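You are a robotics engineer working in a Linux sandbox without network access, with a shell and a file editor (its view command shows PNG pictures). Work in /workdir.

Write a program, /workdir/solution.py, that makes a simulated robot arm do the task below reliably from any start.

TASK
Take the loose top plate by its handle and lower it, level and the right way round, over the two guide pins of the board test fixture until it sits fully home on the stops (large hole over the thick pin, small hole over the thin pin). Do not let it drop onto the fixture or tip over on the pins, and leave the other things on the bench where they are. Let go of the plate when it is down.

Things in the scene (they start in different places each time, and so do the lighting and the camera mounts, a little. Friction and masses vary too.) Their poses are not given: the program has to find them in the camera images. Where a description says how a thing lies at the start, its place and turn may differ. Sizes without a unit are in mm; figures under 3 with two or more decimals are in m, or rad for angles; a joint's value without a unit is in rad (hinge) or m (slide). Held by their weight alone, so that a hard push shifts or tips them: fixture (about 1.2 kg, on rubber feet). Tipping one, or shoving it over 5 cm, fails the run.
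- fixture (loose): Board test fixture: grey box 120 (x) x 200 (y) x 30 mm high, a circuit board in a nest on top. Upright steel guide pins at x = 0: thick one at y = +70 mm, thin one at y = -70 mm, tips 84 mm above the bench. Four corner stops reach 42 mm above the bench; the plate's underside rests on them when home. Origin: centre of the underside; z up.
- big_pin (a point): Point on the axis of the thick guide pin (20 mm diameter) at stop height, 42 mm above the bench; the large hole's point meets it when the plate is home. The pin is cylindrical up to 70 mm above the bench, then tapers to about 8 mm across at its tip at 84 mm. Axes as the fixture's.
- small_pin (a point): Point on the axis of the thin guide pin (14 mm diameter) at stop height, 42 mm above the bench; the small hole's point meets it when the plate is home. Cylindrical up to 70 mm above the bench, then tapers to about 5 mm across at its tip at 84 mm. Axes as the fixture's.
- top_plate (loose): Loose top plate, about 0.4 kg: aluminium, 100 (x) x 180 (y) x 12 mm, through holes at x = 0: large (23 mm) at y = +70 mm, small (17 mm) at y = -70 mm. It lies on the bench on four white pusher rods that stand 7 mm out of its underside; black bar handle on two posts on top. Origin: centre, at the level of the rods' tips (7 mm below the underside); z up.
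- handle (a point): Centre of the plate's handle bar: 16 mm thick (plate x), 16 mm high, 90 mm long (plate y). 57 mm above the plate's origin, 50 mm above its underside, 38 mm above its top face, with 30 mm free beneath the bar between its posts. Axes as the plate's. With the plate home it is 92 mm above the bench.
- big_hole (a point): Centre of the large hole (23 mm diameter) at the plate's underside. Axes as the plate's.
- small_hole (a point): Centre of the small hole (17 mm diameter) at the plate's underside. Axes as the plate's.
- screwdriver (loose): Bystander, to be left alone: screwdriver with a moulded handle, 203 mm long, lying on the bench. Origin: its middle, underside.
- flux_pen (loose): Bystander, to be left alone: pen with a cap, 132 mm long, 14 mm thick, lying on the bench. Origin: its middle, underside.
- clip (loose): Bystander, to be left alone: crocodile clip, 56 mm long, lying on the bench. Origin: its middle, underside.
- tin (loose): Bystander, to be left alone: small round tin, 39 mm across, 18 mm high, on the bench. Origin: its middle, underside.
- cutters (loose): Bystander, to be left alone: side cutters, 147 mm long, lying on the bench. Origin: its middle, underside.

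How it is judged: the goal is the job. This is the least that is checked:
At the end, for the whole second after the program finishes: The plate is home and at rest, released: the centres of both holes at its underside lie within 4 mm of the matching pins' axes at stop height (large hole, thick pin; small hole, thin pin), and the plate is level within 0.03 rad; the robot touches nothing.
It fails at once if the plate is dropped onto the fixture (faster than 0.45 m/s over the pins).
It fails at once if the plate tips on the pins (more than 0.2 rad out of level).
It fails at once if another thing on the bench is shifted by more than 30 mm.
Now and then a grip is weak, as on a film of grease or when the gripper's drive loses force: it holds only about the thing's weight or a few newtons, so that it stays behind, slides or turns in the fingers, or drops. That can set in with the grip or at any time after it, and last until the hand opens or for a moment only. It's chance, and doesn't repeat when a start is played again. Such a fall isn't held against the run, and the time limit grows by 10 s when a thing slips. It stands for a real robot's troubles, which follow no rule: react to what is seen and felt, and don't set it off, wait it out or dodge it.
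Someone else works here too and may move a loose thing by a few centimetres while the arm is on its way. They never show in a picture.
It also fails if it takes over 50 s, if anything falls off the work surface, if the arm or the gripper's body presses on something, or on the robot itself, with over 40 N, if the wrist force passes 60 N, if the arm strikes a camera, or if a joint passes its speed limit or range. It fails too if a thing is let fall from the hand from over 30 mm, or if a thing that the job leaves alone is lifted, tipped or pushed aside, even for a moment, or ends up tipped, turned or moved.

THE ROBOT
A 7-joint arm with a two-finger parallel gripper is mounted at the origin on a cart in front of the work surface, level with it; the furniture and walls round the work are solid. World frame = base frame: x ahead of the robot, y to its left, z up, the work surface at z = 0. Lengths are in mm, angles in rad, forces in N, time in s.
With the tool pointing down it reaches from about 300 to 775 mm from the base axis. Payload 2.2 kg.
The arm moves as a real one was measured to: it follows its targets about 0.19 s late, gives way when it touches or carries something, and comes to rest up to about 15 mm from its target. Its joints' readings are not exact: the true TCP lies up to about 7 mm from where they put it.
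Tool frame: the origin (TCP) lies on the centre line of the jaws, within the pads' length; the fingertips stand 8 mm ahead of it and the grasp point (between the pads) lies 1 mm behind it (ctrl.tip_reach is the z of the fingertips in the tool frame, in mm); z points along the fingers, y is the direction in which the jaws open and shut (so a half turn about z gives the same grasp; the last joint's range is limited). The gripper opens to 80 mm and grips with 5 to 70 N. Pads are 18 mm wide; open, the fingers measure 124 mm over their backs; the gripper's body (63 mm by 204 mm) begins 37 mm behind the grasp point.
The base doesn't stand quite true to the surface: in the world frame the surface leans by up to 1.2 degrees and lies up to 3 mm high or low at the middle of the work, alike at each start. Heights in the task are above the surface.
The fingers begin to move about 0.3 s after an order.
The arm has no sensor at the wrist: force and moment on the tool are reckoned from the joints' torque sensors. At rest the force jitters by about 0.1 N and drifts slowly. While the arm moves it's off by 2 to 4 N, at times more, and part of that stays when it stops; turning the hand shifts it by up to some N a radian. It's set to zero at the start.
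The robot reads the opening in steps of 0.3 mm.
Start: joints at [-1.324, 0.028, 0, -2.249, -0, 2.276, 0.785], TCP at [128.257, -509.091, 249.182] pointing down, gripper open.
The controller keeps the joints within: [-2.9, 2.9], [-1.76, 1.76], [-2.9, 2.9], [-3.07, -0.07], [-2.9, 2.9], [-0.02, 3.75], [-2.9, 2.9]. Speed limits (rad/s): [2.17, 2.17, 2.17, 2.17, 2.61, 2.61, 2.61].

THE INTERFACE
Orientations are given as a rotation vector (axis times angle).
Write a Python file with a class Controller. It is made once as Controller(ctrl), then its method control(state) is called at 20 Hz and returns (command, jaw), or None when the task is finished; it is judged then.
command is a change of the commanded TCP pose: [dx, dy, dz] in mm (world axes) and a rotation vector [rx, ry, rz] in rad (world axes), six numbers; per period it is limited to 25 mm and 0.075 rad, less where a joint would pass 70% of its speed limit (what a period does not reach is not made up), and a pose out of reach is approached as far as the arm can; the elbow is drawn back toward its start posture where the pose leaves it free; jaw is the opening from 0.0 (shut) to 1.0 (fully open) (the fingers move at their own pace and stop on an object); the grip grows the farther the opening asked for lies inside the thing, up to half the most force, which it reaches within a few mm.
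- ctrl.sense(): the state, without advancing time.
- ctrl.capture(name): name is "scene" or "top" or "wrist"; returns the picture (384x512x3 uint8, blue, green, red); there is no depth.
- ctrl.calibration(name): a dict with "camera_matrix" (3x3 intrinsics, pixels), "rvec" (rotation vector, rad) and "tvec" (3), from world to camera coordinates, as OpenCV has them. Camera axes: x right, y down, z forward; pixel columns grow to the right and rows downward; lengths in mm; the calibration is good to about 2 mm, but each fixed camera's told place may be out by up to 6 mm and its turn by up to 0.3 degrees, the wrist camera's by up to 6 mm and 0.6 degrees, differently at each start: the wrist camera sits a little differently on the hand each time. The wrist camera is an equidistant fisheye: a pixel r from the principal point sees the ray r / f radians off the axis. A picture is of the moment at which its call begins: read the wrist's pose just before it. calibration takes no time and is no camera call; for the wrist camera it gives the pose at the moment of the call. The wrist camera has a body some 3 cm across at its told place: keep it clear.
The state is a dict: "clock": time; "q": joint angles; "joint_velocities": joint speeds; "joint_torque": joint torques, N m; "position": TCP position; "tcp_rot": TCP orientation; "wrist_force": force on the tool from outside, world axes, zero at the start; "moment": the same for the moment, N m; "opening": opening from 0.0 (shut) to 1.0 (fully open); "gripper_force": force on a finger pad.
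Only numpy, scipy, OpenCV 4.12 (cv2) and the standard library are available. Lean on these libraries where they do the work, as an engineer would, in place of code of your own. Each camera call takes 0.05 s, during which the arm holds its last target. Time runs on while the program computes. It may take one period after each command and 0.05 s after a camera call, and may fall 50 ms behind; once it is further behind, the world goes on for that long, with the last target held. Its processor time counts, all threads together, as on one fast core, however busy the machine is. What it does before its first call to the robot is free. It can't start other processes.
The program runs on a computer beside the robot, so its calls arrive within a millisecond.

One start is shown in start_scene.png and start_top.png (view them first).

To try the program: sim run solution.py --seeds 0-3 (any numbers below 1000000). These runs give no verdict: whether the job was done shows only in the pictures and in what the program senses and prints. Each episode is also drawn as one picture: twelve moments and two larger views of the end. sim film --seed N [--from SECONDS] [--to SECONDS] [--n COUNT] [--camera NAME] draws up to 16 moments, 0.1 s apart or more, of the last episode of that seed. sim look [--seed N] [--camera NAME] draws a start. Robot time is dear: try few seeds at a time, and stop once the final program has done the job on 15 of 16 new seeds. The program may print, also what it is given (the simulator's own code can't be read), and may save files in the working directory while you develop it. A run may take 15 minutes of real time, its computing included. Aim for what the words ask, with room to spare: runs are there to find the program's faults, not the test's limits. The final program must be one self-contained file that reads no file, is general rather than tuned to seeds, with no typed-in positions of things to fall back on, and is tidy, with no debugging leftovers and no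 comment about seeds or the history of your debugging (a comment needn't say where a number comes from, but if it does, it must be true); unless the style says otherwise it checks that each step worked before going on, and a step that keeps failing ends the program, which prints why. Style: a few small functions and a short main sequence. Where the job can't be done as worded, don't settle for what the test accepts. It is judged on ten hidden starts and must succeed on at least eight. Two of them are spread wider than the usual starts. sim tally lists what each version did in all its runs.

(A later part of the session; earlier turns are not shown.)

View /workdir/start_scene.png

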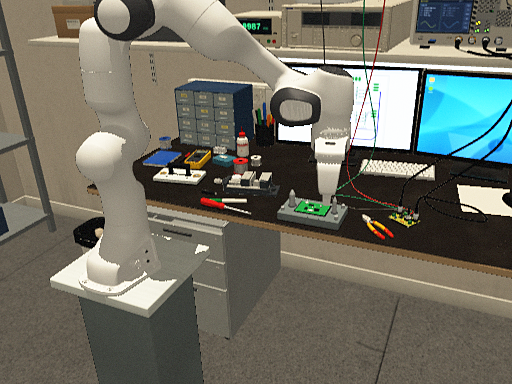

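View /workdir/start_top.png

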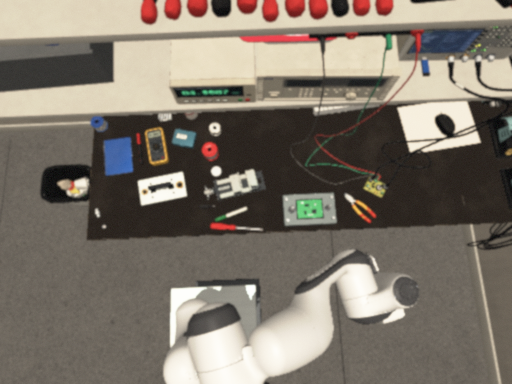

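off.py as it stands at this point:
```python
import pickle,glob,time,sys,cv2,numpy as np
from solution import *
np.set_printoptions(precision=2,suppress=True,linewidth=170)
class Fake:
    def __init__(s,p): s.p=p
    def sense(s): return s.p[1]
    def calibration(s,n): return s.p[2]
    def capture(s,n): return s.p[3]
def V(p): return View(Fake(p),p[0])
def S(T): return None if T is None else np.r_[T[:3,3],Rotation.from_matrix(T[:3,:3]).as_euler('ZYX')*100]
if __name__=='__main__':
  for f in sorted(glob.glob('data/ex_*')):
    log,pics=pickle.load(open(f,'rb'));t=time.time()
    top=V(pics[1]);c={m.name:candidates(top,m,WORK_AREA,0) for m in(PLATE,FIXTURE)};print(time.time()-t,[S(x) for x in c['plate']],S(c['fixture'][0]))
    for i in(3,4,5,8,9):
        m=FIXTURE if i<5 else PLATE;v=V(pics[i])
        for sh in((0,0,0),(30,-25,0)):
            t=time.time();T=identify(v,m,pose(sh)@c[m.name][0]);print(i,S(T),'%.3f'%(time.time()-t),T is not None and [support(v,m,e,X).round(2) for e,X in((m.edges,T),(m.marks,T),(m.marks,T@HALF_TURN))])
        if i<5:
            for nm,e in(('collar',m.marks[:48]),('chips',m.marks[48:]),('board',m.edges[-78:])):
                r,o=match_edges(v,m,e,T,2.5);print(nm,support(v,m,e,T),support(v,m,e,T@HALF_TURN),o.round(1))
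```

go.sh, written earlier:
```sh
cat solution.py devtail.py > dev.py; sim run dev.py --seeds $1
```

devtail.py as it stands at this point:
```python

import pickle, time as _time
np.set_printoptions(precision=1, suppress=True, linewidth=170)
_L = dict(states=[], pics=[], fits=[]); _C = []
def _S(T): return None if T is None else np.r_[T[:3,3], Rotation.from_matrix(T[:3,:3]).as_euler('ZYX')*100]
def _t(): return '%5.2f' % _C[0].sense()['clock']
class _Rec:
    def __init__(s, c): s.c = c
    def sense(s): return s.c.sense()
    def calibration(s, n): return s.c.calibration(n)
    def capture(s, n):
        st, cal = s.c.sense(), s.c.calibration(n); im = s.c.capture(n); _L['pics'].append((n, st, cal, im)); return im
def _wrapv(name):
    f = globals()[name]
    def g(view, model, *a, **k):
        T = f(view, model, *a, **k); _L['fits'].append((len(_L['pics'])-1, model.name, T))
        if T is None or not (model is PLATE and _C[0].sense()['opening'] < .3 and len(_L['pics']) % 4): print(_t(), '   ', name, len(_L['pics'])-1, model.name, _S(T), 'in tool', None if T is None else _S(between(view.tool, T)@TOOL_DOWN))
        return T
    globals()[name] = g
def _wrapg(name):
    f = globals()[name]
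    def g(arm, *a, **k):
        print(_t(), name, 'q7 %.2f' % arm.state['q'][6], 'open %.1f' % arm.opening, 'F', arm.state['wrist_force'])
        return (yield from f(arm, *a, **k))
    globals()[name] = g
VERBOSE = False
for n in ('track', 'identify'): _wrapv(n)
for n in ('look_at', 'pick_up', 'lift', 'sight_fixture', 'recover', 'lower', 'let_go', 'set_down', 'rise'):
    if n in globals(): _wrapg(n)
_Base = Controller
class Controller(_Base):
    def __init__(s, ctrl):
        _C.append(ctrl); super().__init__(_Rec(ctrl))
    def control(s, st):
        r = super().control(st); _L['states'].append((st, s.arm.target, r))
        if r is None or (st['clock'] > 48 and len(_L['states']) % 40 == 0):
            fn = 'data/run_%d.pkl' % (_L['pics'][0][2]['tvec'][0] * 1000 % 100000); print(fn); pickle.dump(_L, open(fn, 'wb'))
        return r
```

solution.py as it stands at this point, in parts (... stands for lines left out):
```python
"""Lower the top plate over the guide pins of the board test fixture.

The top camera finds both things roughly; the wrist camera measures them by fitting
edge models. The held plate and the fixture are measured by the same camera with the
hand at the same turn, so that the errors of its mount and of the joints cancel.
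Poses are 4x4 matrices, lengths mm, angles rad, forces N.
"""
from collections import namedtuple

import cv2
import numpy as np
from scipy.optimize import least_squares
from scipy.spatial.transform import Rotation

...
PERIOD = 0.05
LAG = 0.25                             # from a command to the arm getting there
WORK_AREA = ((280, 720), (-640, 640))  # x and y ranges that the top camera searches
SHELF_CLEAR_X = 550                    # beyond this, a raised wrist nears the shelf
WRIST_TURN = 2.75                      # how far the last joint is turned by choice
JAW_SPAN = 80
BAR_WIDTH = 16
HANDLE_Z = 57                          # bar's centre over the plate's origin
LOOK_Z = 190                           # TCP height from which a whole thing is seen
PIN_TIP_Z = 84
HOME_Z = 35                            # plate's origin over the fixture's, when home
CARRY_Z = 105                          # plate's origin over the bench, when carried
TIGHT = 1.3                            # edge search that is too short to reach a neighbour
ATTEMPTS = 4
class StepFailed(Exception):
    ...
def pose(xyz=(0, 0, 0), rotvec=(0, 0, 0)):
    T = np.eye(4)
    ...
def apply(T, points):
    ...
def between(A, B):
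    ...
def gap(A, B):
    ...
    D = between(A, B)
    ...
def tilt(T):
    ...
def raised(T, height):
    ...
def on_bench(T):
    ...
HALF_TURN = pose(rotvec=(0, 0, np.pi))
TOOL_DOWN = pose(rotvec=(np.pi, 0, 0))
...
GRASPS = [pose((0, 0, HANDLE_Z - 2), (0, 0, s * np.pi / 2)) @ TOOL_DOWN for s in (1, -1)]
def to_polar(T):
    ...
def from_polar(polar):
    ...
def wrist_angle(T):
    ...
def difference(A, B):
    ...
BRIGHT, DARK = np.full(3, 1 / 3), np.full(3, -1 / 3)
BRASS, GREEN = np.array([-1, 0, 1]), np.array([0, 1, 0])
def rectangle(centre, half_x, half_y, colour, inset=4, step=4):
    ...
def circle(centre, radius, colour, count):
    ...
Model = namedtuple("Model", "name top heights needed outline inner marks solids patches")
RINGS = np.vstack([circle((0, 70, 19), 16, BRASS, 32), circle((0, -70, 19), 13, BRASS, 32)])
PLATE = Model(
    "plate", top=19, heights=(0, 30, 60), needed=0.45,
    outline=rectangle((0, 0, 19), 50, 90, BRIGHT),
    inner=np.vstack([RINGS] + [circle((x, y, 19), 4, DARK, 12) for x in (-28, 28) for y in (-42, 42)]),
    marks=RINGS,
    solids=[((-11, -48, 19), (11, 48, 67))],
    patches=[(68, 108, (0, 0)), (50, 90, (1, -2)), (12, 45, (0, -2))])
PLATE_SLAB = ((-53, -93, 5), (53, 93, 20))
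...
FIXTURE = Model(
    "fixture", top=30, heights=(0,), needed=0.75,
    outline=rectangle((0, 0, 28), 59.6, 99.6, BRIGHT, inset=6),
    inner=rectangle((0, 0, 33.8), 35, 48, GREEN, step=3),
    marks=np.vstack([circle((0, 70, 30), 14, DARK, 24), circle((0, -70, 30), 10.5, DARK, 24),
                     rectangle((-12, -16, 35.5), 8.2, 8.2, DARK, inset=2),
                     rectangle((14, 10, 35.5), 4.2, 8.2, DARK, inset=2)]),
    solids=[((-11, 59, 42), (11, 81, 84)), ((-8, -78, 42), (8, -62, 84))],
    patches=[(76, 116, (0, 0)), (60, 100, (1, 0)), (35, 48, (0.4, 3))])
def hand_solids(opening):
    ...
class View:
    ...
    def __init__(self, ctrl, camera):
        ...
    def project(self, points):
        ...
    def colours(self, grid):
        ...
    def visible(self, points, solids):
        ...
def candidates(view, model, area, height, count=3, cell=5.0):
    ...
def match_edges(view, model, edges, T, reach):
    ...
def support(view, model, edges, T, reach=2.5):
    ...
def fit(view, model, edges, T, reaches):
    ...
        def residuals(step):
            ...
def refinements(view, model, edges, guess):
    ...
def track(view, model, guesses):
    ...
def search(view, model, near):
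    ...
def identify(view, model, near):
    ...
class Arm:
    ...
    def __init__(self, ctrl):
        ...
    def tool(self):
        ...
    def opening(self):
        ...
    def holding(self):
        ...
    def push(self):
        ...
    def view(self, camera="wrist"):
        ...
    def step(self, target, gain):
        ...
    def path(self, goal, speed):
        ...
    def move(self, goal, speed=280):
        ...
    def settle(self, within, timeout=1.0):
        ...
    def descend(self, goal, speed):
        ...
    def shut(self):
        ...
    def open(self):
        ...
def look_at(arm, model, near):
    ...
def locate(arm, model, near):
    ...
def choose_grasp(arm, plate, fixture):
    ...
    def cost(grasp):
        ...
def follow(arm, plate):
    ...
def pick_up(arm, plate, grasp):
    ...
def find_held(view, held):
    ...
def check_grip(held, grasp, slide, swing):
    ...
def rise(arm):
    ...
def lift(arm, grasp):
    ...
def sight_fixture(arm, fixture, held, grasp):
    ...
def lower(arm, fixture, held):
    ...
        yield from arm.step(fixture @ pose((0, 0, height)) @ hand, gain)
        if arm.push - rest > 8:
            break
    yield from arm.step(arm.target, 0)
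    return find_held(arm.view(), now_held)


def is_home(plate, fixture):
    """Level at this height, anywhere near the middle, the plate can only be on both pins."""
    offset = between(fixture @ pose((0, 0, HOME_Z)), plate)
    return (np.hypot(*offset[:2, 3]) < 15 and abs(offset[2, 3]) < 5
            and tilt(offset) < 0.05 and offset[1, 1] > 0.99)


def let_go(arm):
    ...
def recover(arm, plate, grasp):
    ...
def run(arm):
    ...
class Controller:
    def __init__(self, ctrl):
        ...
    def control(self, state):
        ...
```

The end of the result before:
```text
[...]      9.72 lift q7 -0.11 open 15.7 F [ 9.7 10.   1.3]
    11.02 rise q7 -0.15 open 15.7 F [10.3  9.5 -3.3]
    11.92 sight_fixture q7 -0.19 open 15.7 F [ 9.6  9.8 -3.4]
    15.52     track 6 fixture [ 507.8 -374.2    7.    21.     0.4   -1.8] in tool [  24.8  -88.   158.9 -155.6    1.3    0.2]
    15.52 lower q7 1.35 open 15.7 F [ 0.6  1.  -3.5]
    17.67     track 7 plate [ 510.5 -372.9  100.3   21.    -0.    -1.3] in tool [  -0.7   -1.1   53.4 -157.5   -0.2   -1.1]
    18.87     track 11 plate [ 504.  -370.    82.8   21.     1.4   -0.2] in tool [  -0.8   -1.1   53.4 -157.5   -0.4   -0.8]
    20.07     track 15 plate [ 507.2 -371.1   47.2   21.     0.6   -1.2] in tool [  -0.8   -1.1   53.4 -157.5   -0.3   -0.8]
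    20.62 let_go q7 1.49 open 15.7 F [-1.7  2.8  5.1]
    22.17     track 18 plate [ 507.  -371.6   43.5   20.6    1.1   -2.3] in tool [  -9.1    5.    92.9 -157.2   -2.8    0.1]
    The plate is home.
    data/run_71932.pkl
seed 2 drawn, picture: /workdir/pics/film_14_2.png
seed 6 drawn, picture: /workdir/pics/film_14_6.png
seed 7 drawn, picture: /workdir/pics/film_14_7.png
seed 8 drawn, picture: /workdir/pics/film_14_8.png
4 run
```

```bash
cd /workdir; cat > tr.py <<'E'
from off import *
f,a,b,n=sys.argv[1],*map(float,sys.argv[2:5]);L=pickle.load(open(f,'rb'));q0=None
for st,T,r in L['states'][::int(n)]:
    if a<st['clock']<b:
        d=difference(pose(st['position'],st['tcp_rot']),T);q0=st['q'] if q0 is None else q0
        print('%.2f'%st['clock'],st['position'].round(1),d[:3].round(1),(d[3:]*100).round(1),'F',st['wrist_force'].round(1),(st['joint_velocities']*100).round(0))
E
python3 tr.py data/run_1710.pkl 14.3 20.7 2; python3 tr.py data/run_71932.pkl 16.5 20.7 2
```

```text
14.40 [ 439.7 -363.1  168.3] [-5.7  3.6 -0.9] [-1.6  0.4  0.3] F [ 1.2 -0.5 -5.4] [-7. -0.  8.  2. -0. -2.  4.]
14.50 [ 441.  -362.4  168.5] [-12.2   7.4   0.2] [-1.3  0.3  0.1] F [ 0.1 -0.6 -5.3] [-8.  1. 11.  4. -0. -3.  4.]
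14.60 [ 444.2 -361.9  168.9] [-19.8  12.1   1.8] [-0.9  0.1  0.1] F [-1.4 -0.1 -4.6] [-10.   7.  14.  14.  -0.  -6.   4.]
14.70 [ 449.8 -363.1  169.4] [-26.9  15.5   3.6] [-0.7  0.   0.1] F [-0.2 -1.3 -5. ] [-12.  15.  15.  26.   0.  -9.   5.]
14.80 [ 458.2 -366.3  169.6] [-32.   17.1   5.3] [-0.6 -0.1  0.1] F [-0.2 -1.  -4.4] [-12.  24.  16.  38.  -0. -12.   6.]
14.90 [ 469.2 -370.9  169.3] [-34.1  17.    6.2] [-0.6 -0.1  0.2] F [-0.1 -0.1 -4.6] [-12.  32.  16.  48.   0. -15.   7.]
15.00 [ 481.9 -376.   168.1] [-32.4  15.5   6.2] [-0.6 -0.1  0.2] F [ 0.7 -2.2 -6.2] [-11.  37.  15.  54.   0. -17.   8.]
15.10 [ 495.1 -381.   166.1] [-27.3  13.1   5.1] [-0.7 -0.   0.2] F [ 0.8 -0.7 -5.3] [-10.  38.  14.  55.  -0. -17.   9.]
15.20 [ 507.6 -385.5  163.6] [-19.1   9.9   3.1] [-0.7  0.   0.1] F [ 1.1 -1.5 -4.3] [ -9.  35.  13.  50.  -0. -15.   8.]
15.30 [ 517.9 -389.2  161. ] [-9.3  6.4  0.5] [-0.6  0.   0. ] F [ 1.5 -2.  -5.6] [ -8.  28.  11.  40.   0. -12.   6.]
15.40 [ 525.1 -392.   158.6] [-2.1  3.6 -1.9] [-0.5 -0.  -0.1] F [ 2.1 -0.6 -5.3] [-8. 18.  9. 25. -0. -7.  3.]
15.50 [ 528.7 -393.8  156.9] [ 1.5  1.7 -3.6] [-0.3 -0.1 -0.2] F [ 1.  -1.  -5.4] [-8.  9.  8. 12. -0. -4.  1.]
15.60 [ 529.8 -395.   156.3] [ 2.6  0.5 -4.2] [ 0.  -0.2 -0.3] F [ 0.4 -0.9 -5.5] [-8.  2.  7.  5. -0. -3. -0.]
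15.70 [ 529.9 -395.7  156.6] [ 2.7 -0.2 -3.9] [ 0.3 -0.4 -0.5] F [ 0.9 -0.1 -4.9] [-7.  0.  7.  2. -0. -2. -0.]
15.80 [ 530.  -396.2  157. ] [ 2.9 -0.7 -3.5] [ 0.6 -0.6 -0.6] F [ 1.1  0.3 -5.7] [-6.  0.  6.  2.  0. -2.  0.]
15.90 [ 530.2 -396.5  157.3] [ 3.  -0.9 -3.2] [ 0.8 -0.7 -0.7] F [ 1.6 -0.  -5.9] [-5. -0.  5.  1. -0. -1.  0.]
16.00 [ 530.3 -396.5  157.4] [ 3.2 -1.  -3.2] [ 1.  -0.8 -0.7] F [ 1.6 -0.4 -6.1] [-4. -0.  5.  1. -4. -0.  0.]
16.10 [ 530.3 -396.7  157.3] [ 3.1 -1.1 -3.2] [ 0.9 -0.7 -0.5] F [ 1.  -0.2 -5.8] [-4. -0.  4.  0. -7.  0.  2.]
16.20 [ 530.  -396.8  157.1] [ 2.9 -1.3 -3.4] [ 0.6 -0.4 -0.3] F [ 1.1 -0.7 -5.6] [-3. -0.  4. -0. -7.  0.  3.]
16.30 [ 529.9 -396.9  157.1] [ 2.7 -1.4 -3.5] [ 0.4 -0.2 -0.1] F [ 0.9 -0.9 -5.5] [-3. -1.  4. -0. -7. -0.  3.]
16.40 [ 529.8 -397.   157.5] [ 2.6 -1.5 -3. ] [ 0.2 -0.   0. ] F [ 0.9 -0.9 -5.5] [-3. -2.  4. -0. -6. -1.  3.]
16.55 [ 529.7 -397.2  159.2] [ 2.5 -1.6  0.3] [-0.   0.1  0.1] F [ 1.2 -0.7 -5.7] [-4. -2.  4. -0. -4. -2.  2.]
16.65 [ 529.7 -397.3  160.4] [ 2.5 -1.7  4.7] [-0.1  0.1  0.1] F [ 1.8 -1.  -6. ] [-3. -2.  3. -0. -3. -1.  1.]
16.75 [ 529.7 -397.4  160.8] [ 2.5 -1.7  8.2] [-0.1  0.   0.1] F [ 2.1 -1.6 -5.9] [-4.  0.  4. -0. -2. -0.  1.]
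16.90 [ 528.7 -396.8  159.4] [ 1.6 -1.  10.1] [0.2 0.2 0. ] F [ 1.4 -1.6 -5.7] [-3. -0.  4. -2. -2.  0.  1.]
17.00 [ 527.7 -396.1  158. ] [ 0.5 -0.3 11.9] [0.4 0.4 0. ] F [ 1.5 -1.5 -5.7] [-3.  0.  4. -4. -2.  0.  1.]
17.15 [ 525.4 -394.4  154.9] [-1.8  1.5 11.9] [ 0.9  1.  -0. ] F [ 1.5 -0.8 -5. ] [-3.  0.  4. -5. -2.  0.  1.]
17.25 [ 524.  -393.3  152.9] [-3.2  2.6 13.2] [ 1.2  1.3 -0. ] F [ 0.7 -0.9 -5.5] [-3.  0.  3. -4. -2. -0.  1.]
17.35 [ 523.  -392.6  150.9] [-4.2  3.4 14.4] [ 1.4  1.5 -0. ] F [ 1.  -0.3 -5.4] [-3.  2.  4. -3. -2.  5.  1.]
17.50 [ 523.  -392.7  146.2] [-4.2  3.4 12.9] [ 1.3  1.4 -0.1] F [ 1.4 -0.6 -4.9] [-2.  6.  3. -1. -1.  8.  1.]
17.60 [ 523.3 -393.1  142.6] [-3.8  3.1 12.4] [ 1.1  1.2 -0. ] F [ 0.2 -0.5 -6.1] [-3.  7.  3. -0. -1. 11.  1.]
17.75 [ 524.3 -393.9  136.4] [-2.9  2.3  9.4] [ 0.7  0.9 -0. ] F [ 0.3 -1.1 -5. ] [-3.  8.  3. -0. -1. 11.  1.]
17.85 [ 524.6 -394.2  132.4] [-2.6  2.   8.7] [ 0.6  0.7 -0. ] F [ 0.8 -0.7 -5.4] [-2.  6.  2.  0. -1.  9.  1.]
17.95 [ 525.3 -394.6  129.2] [-1.9  1.7  8.7] [0.4 0.5 0. ] F [ 1.  -0.6 -5.4] [-2.  6.  3.  0. -1.  9.  1.]
18.10 [ 525.7 -394.7  124.7] [-1.4  1.7  7.4] [0.2 0.3 0. ] F [ 1.  -1.1 -5.9] [-2.  5.  2. -0. -1.  5.  1.]
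18.20 [ 525.8 -394.7  122.1] [-1.4  1.7  8. ] [0.2 0.3 0. ] F [ 1.1 -0.4 -4.3] [-2.  4.  2. -0. -1.  5.  1.]
18.35 [ 525.8 -394.8  118. ] [-1.4  1.7  7.1] [0.2 0.3 0. ] F [ 0.6 -1.6 -3.9] [-2.  5.  2.  0. -1.  5.  1.]
18.45 [ 525.7 -394.9  115.3] [-1.4  1.7  7.6] [0.2 0.3 0. ] F [ 1.1 -1.1 -4.6] [-2.  4.  2. -0. -1.  5.  1.]
18.55 [ 525.7 -394.9  112.8] [-1.4  1.8  8.2] [0.2 0.3 0. ] F [ 1.5 -1.4 -3.8] [-2.  5.  2. -0. -1.  5.  1.]
18.70 [ 525.7 -394.9  108.5] [-1.5  1.8  7.2] [0.2 0.3 0. ] F [ 1.6 -1.3 -4.9] [-2.  5.  2.  0. -1.  5.  1.]
18.80 [ 525.7 -394.9  105.9] [-1.5  1.9  7.8] [0.1 0.3 0. ] F [ 1.1 -1.8 -4.6] [-2.  4.  2. -0. -1.  5.  1.]
18.95 [ 525.7 -394.8  101.8] [-1.5  2.   6.9] [0.1 0.2 0.1] F [ 1.2 -1.  -4.5] [-2.  5.  2. -0. -1.  5.  1.]
19.05 [ 525.9 -394.8   99.5] [-1.3  2.1  6.2] [0.  0.1 0.1] F [-0.8  0.4  4.1] [-1.  0.  2. -0. -2.  4.  1.]
19.20 [ 525.9 -394.8   99.5] [-1.2  2.   6.1] [-0.   0.1  0. ] F [ 0.6  0.2 -0.2] [-1. -0.  1.  0. -1.  0.  1.]
19.30 [ 525.9 -394.8   99.5] [-1.2  2.   6.1] [0.  0.1 0. ] F [0.6 0.4 0.6] [-1. -0.  1.  0. -1.  0.  1.]
19.40 [ 525.9 -394.8   99.4] [-1.2  2.1  6.1] [0.  0.1 0. ] F [0.3 0.5 1.2] [-1. -0.  1.  0. -1. -0.  1.]
19.50 [ 526.1 -395.    99.5] [-1.   1.9  6.2] [-0.1  0.   0. ] F [ 1.  -0.3 -0.1] [-1. -0.  1.  0. -1.  4.  1.]
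19.60 [ 526.5 -395.8   99.9] [-0.7  1.1  6.5] [-0.3 -0.2  0. ] F [ 1.2 -1.1 -0.1] [-2.  0.  1. -0. -1.  2.  0.]
19.70 [ 526.4 -396.3   99.9] [-0.8  0.6  6.6] [-0.4 -0.3 -0. ] F [ 1.3 -1.1  0.1] [-2. -0.  1.  0. -1.  1.  0.]
19.80 [ 526.3 -396.4   99.9] [-0.9  0.4  5.8] [-0.4 -0.3 -0. ] F [ 1.3 -1.   0.4] [-1.  0.  1. -0. -1.  0.  1.]
19.90 [ 526.3 -396.5   99.9] [-0.8  0.4 -0.4] [-0.4 -0.3 -0. ] F [ 1.4 -1.   0.7] [-1.  0.  1.  0. -1.  0.  1.]
20.00 [ 526.6 -396.5  100.1] [ -0.6   0.4 -11. ] [-0.4 -0.4 -0. ] F [ 0.9 -0.5  0.6] [-1.  0.  1.  2. -1. -0.  1.]
20.10 [ 527.8 -397.3  101.8] [  0.6  -0.4 -22.4] [-0.7 -0.6  0. ] F [ 1.1 -0.3 -0.7] [-1. -3.  1.  3. -1. -0.  1.]
20.20 [ 529.9 -398.8  107.1] [  2.7  -2.  -29.4] [-1.2 -1.3  0. ] F [ 1.  -0.8 -0.1] [ -1. -10.   1.   2.  -1.  -0.   0.]
20.30 [ 531.7 -400.1  116.5] [  4.5  -3.2 -28.6] [-1.6 -2.   0.1] F [-0.2 -2.2 -0.5] [ -1. -18.   0.   2.  -1. -16.   0.]
20.40 [ 532.4 -400.5  128.9] [  5.3  -3.6 -19.5] [-1.7 -2.2  0.1] F [ 0.1 -0.1 -0.3] [ -1. -22.   1.   2.  -1. -23.   0.]
20.50 [ 532.4 -400.4  141. ] [ 5.3 -3.5 -7.3] [-1.6 -2.3  0.1] F [-0.2 -2.3  1. ] [ -1. -19.   1.   0.  -1. -19.   0.]
20.60 [ 532.1 -400.1  149.4] [ 4.9 -3.2  1.1] [-1.5 -2.2  0.1] F [ 0.7 -2.8  1. ] [ -1. -10.   1.  -0.  -1. -11.   0.]
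16.52 [ 501.2 -370.   156.6] [-5.7  3.1 -0. ] [-0.7  0.2  0.1] F [ 0.7  1.6 -3.4] [-5. 21. 11. 28.  0. -7.  7.]
16.62 [ 506.7 -370.9  154.4] [-0.1  2.1 -2.1] [-0.5  0.2 -0. ] F [ 1.3  2.9 -3.9] [-7. 12.  8. 15.  0. -4.  3.]
16.72 [ 508.6 -372.2  153.3] [ 1.8  0.8 -3.3] [-0.3  0.1 -0.1] F [ 1.1  1.3 -3.2] [-8.  4.  7.  6. -0. -2.  0.]
16.82 [ 508.6 -373.4  153.2] [ 1.8 -0.4 -3.4] [-0.1  0.  -0.4] F [-0.1  1.4 -3.3] [-9. -0.  7.  2. -0. -2. -0.]
16.92 [ 508.4 -374.3  153.5] [ 1.6 -1.3 -3.1] [ 0.2 -0.1 -0.6] F [-0.2  1.  -3.6] [-8. -0.  6.  2.  0. -1. -0.]
17.02 [ 508.5 -374.8  153.7] [ 1.7 -1.7 -2.9] [ 0.4 -0.3 -0.7] F [-0.2  0.7 -3.6] [-6.  0.  6.  1. -0. -1. -0.]
17.12 [ 508.8 -374.7  153.8] [ 2.  -1.7 -2.8] [ 0.6 -0.5 -0.7] F [ 0.   1.5 -3.6] [-5.  0.  6.  1. -0. -0. -0.]
17.22 [ 509.2 -374.2  153.7] [ 2.4 -1.2 -2.9] [ 0.8 -0.6 -0.7] F [-0.4  1.5 -3.7] [-4. -0.  5.  0. -0.  0.  0.]
17.32 [ 509.6 -373.6  153.5] [ 2.8 -0.6 -3. ] [ 1.  -0.7 -0.6] F [-0.   1.3 -4. ] [-3.  0.  4.  0. -2. -0.  0.]
17.42 [ 509.7 -373.3  153.4] [ 2.9 -0.3 -3.2] [ 0.9 -0.6 -0.4] F [ 0.1  1.2 -4.2] [-3.  0.  4.  0. -5.  0.  2.]
17.52 [ 509.6 -373.4  153.3] [ 2.8 -0.4 -3.2] [ 0.7 -0.4 -0.1] F [-0.2  1.4 -4. ] [-3. -0.  3.  0. -7.  0.  3.]
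17.62 [ 509.4 -373.7  153.8] [ 2.6 -0.7 -2.8] [ 0.5 -0.2  0. ] F [-0.2  1.4 -4.5] [-3. -1.  3. -0. -7. -1.  3.]
17.77 [ 509.2 -374.3  155.2] [ 2.4 -1.2  1.8] [ 0.2 -0.1  0.1] F [-0.7  1.5 -4.5] [-3. -2.  2.  0. -4. -1.  2.]
17.87 [ 509.1 -374.5  156. ] [ 2.3 -1.3  5.8] [ 0.1 -0.1  0.1] F [-0.3  0.7 -4. ] [-3. -1.  3. -0. -3.  0.  2.]
18.02 [ 508.8 -374.4  155.7] [ 2.  -1.2  8.7] [0.1 0.  0.1] F [ 0.1  1.1 -4. ] [-4.  0.  4. -1. -2.  0.  1.]
18.12 [ 508.2 -374.1  154.9] [ 1.4 -0.8 11.2] [0.2 0.1 0.1] F [ 0.3  0.9 -4.1] [-3.  0.  3. -2. -2.  0.  1.]
18.22 [ 507.1 -373.3  153.6] [ 0.3 -0.  13. ] [0.4 0.4 0.1] F [ 1.3  1.  -3.7] [-4. -0.  4. -4. -2.  0.  1.]
18.37 [ 504.8 -371.6  150.5] [-2.   1.7 13.2] [0.9 0.9 0. ] F [ 1.2  1.2 -4.1] [-3.  1.  3. -4. -1.  0.  1.]
18.47 [ 503.6 -370.8  148.4] [-3.2  2.6 14.2] [1.2 1.3 0. ] F [ 1.2  0.5 -3.4] [-3.  3.  3. -2. -1.  0.  1.]
18.62 [ 503.  -370.4  143.7] [-3.8  3.  12.8] [ 1.3  1.5 -0. ] F [ 0.8  1.2 -2.8] [-3.  7.  3. -1. -1.  8.  1.]
18.72 [ 503.2 -370.7  140. ] [-3.6  2.8 12.2] [ 1.2  1.4 -0. ] F [ 0.2  1.2 -3.5] [-2.  7.  3. -0. -1.  9.  1.]
18.82 [ 503.7 -371.2  136.1] [-3.1  2.4 11.5] [ 1.   1.2 -0. ] F [-0.6  1.2 -3.1] [-3.  8.  3. -0. -1. 12.  1.]
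18.97 [ 504.7 -371.9  130.1] [-2.1  1.7  8.7] [0.7 0.9 0. ] F [ 0.4  1.4 -2.7] [-2.  7.  3. -0. -0. 11.  0.]
19.07 [ 505.6 -372.1  127. ] [-1.2  1.7  8.8] [0.5 0.6 0.1] F [ 0.2  1.2 -3.2] [-2.  6.  3.  0. -0.  9.  1.]
19.22 [ 506.4 -372.   122.5] [-0.4  1.7  7.6] [0.3 0.3 0.1] F [-0.1  1.3 -3.2] [-2.  6.  3. -0. -1.  6.  1.]
19.32 [ 506.4 -372.   119.7] [-0.4  1.8  7.9] [0.3 0.3 0. ] F [ 0.4  1.7 -2.8] [-2.  5.  2. -0. -1.  5.  1.]
19.42 [ 506.5 -372.1  117. ] [-0.3  1.8  8.4] [0.3 0.3 0. ] F [ 0.4  1.4 -2. ] [-2.  5.  3.  0. -1.  6.  1.]
19.57 [ 506.5 -372.1  112.7] [-0.3  1.9  7.3] [0.2 0.3 0. ] F [ 1.3  1.7 -3.2] [-2.  5.  2. -0. -1.  5.  1.]
19.67 [ 506.5 -372.   110.1] [-0.3  2.   7.9] [ 0.2  0.3 -0. ] F [ 0.   2.  -2.6] [-2.  5.  2. -0. -1.  5.  1.]
19.82 [ 506.4 -372.   105.9] [-0.4  2.   6.9] [0.2 0.2 0. ] F [ 0.8  1.5 -3.5] [-2.  5.  2.  0. -1.  6.  1.]
19.92 [ 506.4 -372.   103.2] [-0.4  2.2  7.4] [0.2 0.2 0. ] F [ 0.1  1.5 -2.7] [-2.  5.  2. -0. -1.  5.  1.]
20.02 [ 506.4 -371.9  100.6] [-0.5  2.3  8. ] [0.2 0.2 0. ] F [ 0.1  1.4 -3.6] [-2.  5.  2.  0. -1.  5.  1.]
20.17 [ 506.5 -371.6   96.8] [-0.4  2.7  7.4] [0.2 0.2 0. ] F [-0.9  2.6  1.4] [-1.  2.  2.  0. -3.  3.  3.]
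20.27 [ 506.6 -371.6   96.8] [-0.2  2.7 10.6] [-0.   0.3 -0. ] F [-0.8  2.3  1. ] [-0. -0.  1.  0. -3.  0.  2.]
20.42 [ 506.7 -371.6   96.6] [-0.1  2.8 13.6] [-0.1  0.3 -0.1] F [-1.2  2.5  3. ] [-1.  0.  2.  0. -1.  0.  1.]
20.52 [ 506.7 -371.6   96.5] [-0.1  2.8 15.1] [-0.1  0.3 -0.1] F [-1.5  2.5  4. ] [-1.  0.  1.  0. -1.  1.  1.]
20.67 [ 506.8 -371.5   96.4] [-0.   2.9 15. ] [-0.1  0.3 -0.1] F [-2.1  3.2  5.6] [-1.  0.  1. -0. -1.  0.  1.]
```

```bash
cd /workdir; python3 - <<'E'
s=open('solution.py').read()
def section(a,b,new):
    global s
    i=s.index(a);j=s.index(b,i) if b else len(s)
    s=s[:i]+new+s[j:]
section('def lower','def is_home','''def descent(offset):
    """Step down and servo gains for the plate at a place in the fixture's frame.

    Above the pins it creeps, so that the servo takes up the joints' friction in time.
    Once the pins guide it, and then the stops bear it, the arm is left to give way.
    """
    aside, height = np.hypot(*offset[:2]), offset[2]
    if height > PIN_TIP_Z - 9:
        return (0.15 if aside > 2.5 and height < PIN_TIP_Z else 0.65), 0.13
    gain = np.full(6, 0.1 * (height > PIN_TIP_Z - 18))
    gain[2] = 0.1 * (height > HOME_Z + 8)
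    return 1.6, gain


def lower(arm, fixture, held):
    """Lower the plate along the pins until it meets something or moves in the fingers."""
    hand, height = np.linalg.inv(held), PIN_TIP_Z + 14
    yield from arm.move(fixture @ pose((0, 0, height)) @ hand, speed=120)
    rest, now_held = arm.push, held
    for tick in itertools.count():
        if tick % 5 == 4:
            now_held = find_held(arm.view(), now_held)
        slide, swing = gap(np.linalg.inv(now_held), hand)
        if slide > 4 or swing > 0.07 or arm.push - rest > 8 or height < HOME_Z - 25:
            break
        drop, gain = descent(between(fixture, arm.tool @ held)[:3, 3])
        height -= drop
        yield from arm.step(fixture @ pose((0, 0, height)) @ hand, gain)
    yield from arm.step(arm.target, 0)
    return find_held(arm.view(), now_held)


''')
s=s.replace("from collections","import itertools\nfrom collections")
open('solution.py','w').write(s)
E
python3 - <<'E'
s=open('/workdir/devtail.py').read()
s=s.replace("if T is None or not (model is PLATE and _C[0].sense()['opening'] < .3 and len(_L['pics']) % 4):","if T is None or VERBOSE or name == 'identify' or (model is FIXTURE and len(_L['pics']) > 2):")
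s=s.replace("VERBOSE = False","""VERBOSE = False
_d = descent; _prev = [0]
def descent(o):
    for h in (77, 65):
        if _prev[0] > h >= o[2]: print(_t(), '    aside at', h, o[:2])
    _prev[0] = o[2]; return _d(o)
_h = is_home
def is_home(p, f):
    r = _h(p, f); o = _S(between(f, p))
    if abs(o[:2]).max() < 60: print(_t(), '    home?', r, o)
    return r
_g = check_grip
def check_grip(held, grasp, **k):
    print(_t(), '    grip', _S(held @ grasp)); return _g(held, grasp, **k)""")
s=s.replace(", 'rise'","")
open('/workdir/devtail.py','w').write(s)
E
sh go.sh 9-14
```

```text
seed 9: ran (29.22 s, 0.17 s of it while the program computed)
  peaks (forces smoothed over 0.04 s; joint_speed as a share of its limit): {'wrist_N': 8.22, 'joint_speed': 0.47}; upsets: ['top_plate was moved 22 mm at 6.6 s']
  printed:
     0.11 look_at q7 0.79 open 80.1 F [0. 0. 0.]
     4.11     identify 1 fixture [532.2 301.5  -3.3  20.4  -0.1  -1.3] in tool [  1.6   1.7 190.2 153.   -1.3  -2.7]
     4.11 look_at q7 -0.29 open 80.1 F [-6.7  4.5 -0.9]
     7.22     track 2 plate None in tool None
     7.22     identify 2 plate [ 513.6 -445.6    9.8  206.9    3.5    1.7] in tool [ -35.3    9.1  177.1 -151.7   -2.7    1.7]
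     7.22 pick_up q7 -0.48 open 80.1 F [-4.6  3.7 -0.8]
    14.22 lift q7 2.66 open 15.7 F [-5.5 -2.7  0.8]
    15.62     grip [-0.2  3.5 -0.   0.   0.2 -0.2]
    16.47 sight_fixture q7 2.68 open 15.7 F [-4.1 -2.4 -6. ]
    20.72     grip [-0.3  3.4  0.2  0.2  0.3  0.1]
    20.72     track 6 fixture [532.5 301.   -2.9  20.6   0.1  -0.7] in tool [ 21.3  90.3 154.8 151.5   1.4  -0.9]
    20.72 lower q7 -0.30 open 15.7 F [-6.2  1.6 -5.8]
    23.92     aside at 77 [1.4 0.5]
    24.67     aside at 65 [-0.1  0.1]
    26.12     home? True [-0.7 -0.2 34.8  0.  -0.4  0.2]
    26.12 let_go q7 -0.42 open 15.7 F [-9.8 -0.5  2.5]
    27.92     home? True [-0.5 -0.1 35.2 -0.  -1.  -0.1]
    The plate is home.
    data/run_19024.pkl
seed 10: ran (24.0 s, 0.05 s of it while the program computed)
  peaks (forces smoothed over 0.04 s; joint_speed as a share of its limit): {'wrist_N': 5.75, 'joint_speed': 0.5}
  printed:
     0.05 look_at q7 0.79 open 80.1 F [0. 0. 0.]
     1.90     identify 1 fixture [ 484.6 -371.9    3.8  -29.7   -0.8   -2.3] in tool [   4.5   -9.4  183.7 -160.7    1.9   -2.9]
     1.90 look_at q7 2.08 open 80.1 F [0.1 1.5 0.3]
     4.45     identify 2 plate [ 535.8  178.8   -4.3 -287.6   -0.2    2.2] in tool [ -2.5 -10.1 194.4 164.9   1.7   1.7]
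     4.45 pick_up q7 2.41 open 80.1 F [-0.8  0.4  0.2]
     8.00 lift q7 2.54 open 15.7 F [-3.2 -1.2  3. ]
     9.40     grip [ 1.1 -2.4 -0.4 -0.8 -0.6  0.8]
    10.35 sight_fixture q7 2.47 open 15.7 F [-1.2  0.4 -4.7]
    15.40     grip [ 1.  -2.9 -0.3 -0.7 -0.3  0.2]
    15.40     track 6 fixture [ 477.4 -374.2    4.2  -29.5    1.2   -2.8] in tool [  10.  -100.1  157.5  156.2   -2.6   -1.9]
    15.40 lower q7 -1.09 open 15.7 F [ 3.7 -1.4 -6. ]
    18.90     aside at 77 [-0.3 -0.3]
    19.65     aside at 65 [ 0.3 -0.3]
    20.80     home? True [ 0.2  0.1 35.4  0.  -0.5  0.8]
    20.80 let_go q7 -1.11 open 15.7 F [ 2.2 -2.6 -1.7]
    22.70     home? True [ 1.  -0.4 35.1 -0.2 -0.8  0.4]
    The plate is home.
    data/run_73199.pkl
seed 11: ran (24.12 s, 0.07 s of it while the program computed)
  peaks (forces smoothed over 0.04 s; joint_speed as a share of its limit): {'wrist_N': 5.1, 'joint_speed': 0.52}
  printed:
     0.05 look_at q7 0.79 open 80.1 F [0. 0. 0.]
     1.85     identify 1 fixture [ 450.6 -357.4    4.9  -39.8    0.6   -1.9] in tool [  -9.9  -13.7  183.7 -150.1    0.6   -2.3]
     1.85 look_at q7 2.03 open 80.1 F [-1.4 -0.   0.3]
     4.53     identify 2 plate [ 473.8  257.5   -4.8 -270.8   -2.2    1.4] in tool [  3.2  -9.6 193.6 164.7   4.4   2.2]
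     4.53 pick_up q7 2.41 open 80.1 F [ 1.  -0.8  0.5]
     8.62 lift q7 2.52 open 15.7 F [-0.4 -1.3  1.6]
     9.93     grip [ 0.3  2.6  3.   0.   0.5 -1. ]
    10.88 sight_fixture q7 2.46 open 15.7 F [ 0.2 -0.8 -1.9]
    15.68     grip [ 0.3  2.3  3.  -0.1  0.4 -1.3]
    15.68     track 6 fixture [ 454.9 -367.4    3.7  -39.7   -0.6   -2.3] in tool [  7.9 -77.3 164.2 157.    2.5  -0.6]
    15.68 lower q7 -1.04 open 15.7 F [ 2.6  4.5 -2.5]
    19.07     aside at 77 [-0.2 -0.1]
    19.82     aside at 65 [ 0.3 -0.4]
    20.93     home? True [ 0.2 -0.4 36.8  0.2 -0.5 -0.2]
    20.93 let_go q7 -1.04 open 15.7 F [ 1.2  3.2 -0.9]
    22.82     home? True [ 0.8 -0.8 36.7  0.2 -0.9  0. ]
    The plate is home.
    data/run_32064.pkl
seed 12: ran (24.79 s, 0.09 s of it while the program computed)
  peaks (forces smoothed over 0.04 s; joint_speed as a share of its limit): {'wrist_N': 10.26, 'joint_speed': 0.26}
  printed:
     0.14 look_at q7 0.79 open 80.1 F [0. 0. 0.]
     3.74     identify 1 fixture [480.4 187.4   1.4 -27.7  -0.1  -2.1] in tool [  4.8  10.3 188.4 165.5  -0.2  -3.1]
     3.74 look_at q7 -0.19 open 80.1 F [ 2.9 -0.   0.3]
     6.54     identify 2 plate [ 535.1 -355.6   10.4 -227.    -1.8    0.8] in tool [ 12.7  15.1 176.3 160.1   1.5   0.8]
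     6.54 pick_up q7 0.84 open 80.1 F [-1.2 -0.8 -0.5]
    10.59 lift q7 0.89 open 15.7 F [-1.9  0.1  2.4]
    11.89     grip [-0.   0.7 -1.9  0.2  0.3 -0.1]
    12.74 sight_fixture q7 0.90 open 15.7 F [-1.6 -0.1 -3.3]
    15.89     grip [ 0.   0.7 -1.8  0.2  0.4  0.1]
    15.89     track 6 fixture [480.8 188.    0.2 -27.5   1.   -2.6] in tool [ 24.9 -88.6 158.8 157.3  -2.3  -1.1]
    15.89 lower q7 -0.14 open 15.7 F [ 1.   0.4 -3.9]
    19.49     aside at 77 [-0.6 -0. ]
    20.14     aside at 65 [0.2 0.4]
    21.59     home? True [ 0.4  0.9 36.1 -0.3 -0.3  1.3]
    21.59 let_go q7 -0.08 open 15.7 F [-3.1 -2.6  6.1]
    23.49     home? True [ 0.7  0.6 36.  -0.4 -1.6  1.2]
    The plate is home.
    data/run_24848.pkl
seed 13: ran (28.32 s, 0.28 s of it while the program computed)
  peaks (forces smoothed over 0.04 s; joint_speed as a share of its limit): {'wrist_N': 10.48, 'joint_speed': 0.51}; upsets: ['top_plate was moved 32 mm at 1.3 s']
  printed:
     0.12 look_at q7 0.79 open 80.1 F [0. 0. 0.]
     3.73     identify 1 fixture [502.3 247.7  -0.8 -21.1  -1.1  -1.2] in tool [ -1.5   8.6 188.8 158.9   0.2  -3.4]
     3.73 look_at q7 -0.03 open 80.1 F [ 8.5 -2.1  0.7]
     6.88     track 2 plate None in tool None
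     6.88     identify 2 plate [ 394.2 -356.6   10.2   62.8    1.3   -2.4] in tool [  13.6   49.8  178.7 -147.5   -1.    -1.7]
     6.88 pick_up q7 0.97 open 80.1 F [ 0.8 -1.2 -1. ]
    14.53 lift q7 -2.08 open 15.7 F [7.8 1.6 1.4]
    15.88     grip [ 2.5  3.7 -1.  -0.2  0.2 -1. ]
    16.73 sight_fixture q7 -2.10 open 15.7 F [ 8.5  0.6 -3.9]
    19.88     grip [ 2.4  3.8 -1.  -0.1  0.2 -0.8]
    19.88     track 6 fixture [502.2 247.4  -0.3 -20.9  -1.3  -0.7] in tool [ 25.5  91.7 156.9 156.    0.8   0.1]
    19.88 lower q7 0.04 open 15.7 F [ 7.1 -2.  -2.8]
    22.98     aside at 77 [-0.   0.1]
    23.68     aside at 65 [-0.4 -0.2]
    25.27     home? True [-1.1 -0.7 34.5 -0.4 -1.3 -0.1]
    25.27 let_go q7 -0.06 open 15.7 F [ 3.  -4.   5.5]
    27.02     home? True [-0.7 -0.5 34.6 -0.3 -0.5 -0.3]
    The plate is home.
    data/run_54500.pkl
seed 14: ran (26.51 s, 0.11 s of it while the program computed)
  peaks (forces smoothed over 0.04 s; joint_speed as a share of its limit): {'wrist_N': 5.74, 'joint_speed': 0.35}
  printed:
     0.10 look_at q7 0.79 open 80.1 F [0. 0. 0.]
     3.40     identify 1 fixture [531.7 161.3  -1.1  26.7   0.2  -1.4] in tool [   7.8  -10.3  189.5 -149.     0.2   -0.8]
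     3.40 look_at q7 2.41 open 80.1 F [-0.6  0.5 -0.4]
     5.71     identify 2 plate [ 570.5 -364.9    8.   -11.1    0.3   -3. ] in tool [  14.5  -23.4  178.9 -163.    -0.8   -2.3]
     5.71 pick_up q7 1.95 open 80.1 F [-0.3  0.5 -2.6]
     9.91 lift q7 1.90 open 15.7 F [-1.2  1.8 -0.8]
    11.26     grip [-1.2  3.4  0.8 -0.1  1.1  2.7]
    12.11 sight_fixture q7 1.91 open 15.7 F [ 0.1  1.  -5.1]
    15.31     grip [-1.1  2.7  0.2 -0.   0.9  0.3]
    15.31     track 6 fixture [531.6 161.1   0.   26.8   0.4  -2.1] in tool [  20.3  -92.2  159.9 -158.3    1.9   -1.4]
    15.31 lower q7 2.47 open 15.7 F [ 0.3 -0.8 -4.6]
    16.61     home? False [ 3.3  2.4 85.1 -0.7 -0.3  2.4]
    The plate stopped short of home; lifting it to aim again.
    16.96 sight_fixture q7 2.42 open 15.5 F [ 0.8 -0.5 -5. ]
    17.86     grip [-0.4  2.5  7.5  0.2  0.1 -0.2]
    17.86     track 9 fixture [531.9 161.1  -0.1  26.9  -0.3  -1.7] in tool [  21.2  -88.5  167.4 -155.1    3.1    1. ]
    17.86 lower q7 2.46 open 15.5 F [-1.7  1.2 -5.8]
    21.21     aside at 77 [ 1.3 -0.2]
    21.91     aside at 65 [ 0.9 -0.2]
    23.46     home? True [-0.7 -0.3 34.5 -0.1  2.1 -0.8]
    23.46 let_go q7 2.42 open 15.5 F [-1.8  0.   3.6]
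    25.21     home? True [ 0.  -0.5 34.7 -0.2 -0.3 -0.9]
    The plate is home.
    data/run_42989.pkl
seed 9 drawn, picture: /workdir/pics/film_20_9.png
seed 10 drawn, picture: /workdir/pics/film_20_10.png
seed 11 drawn, picture: /workdir/pics/film_20_11.png
seed 12 drawn, picture: /workdir/pics/film_20_12.png
seed 13 drawn, picture: /workdir/pics/film_20_13.png
seed 14 drawn, picture: /workdir/pics/film_20_14.png
6 run
```

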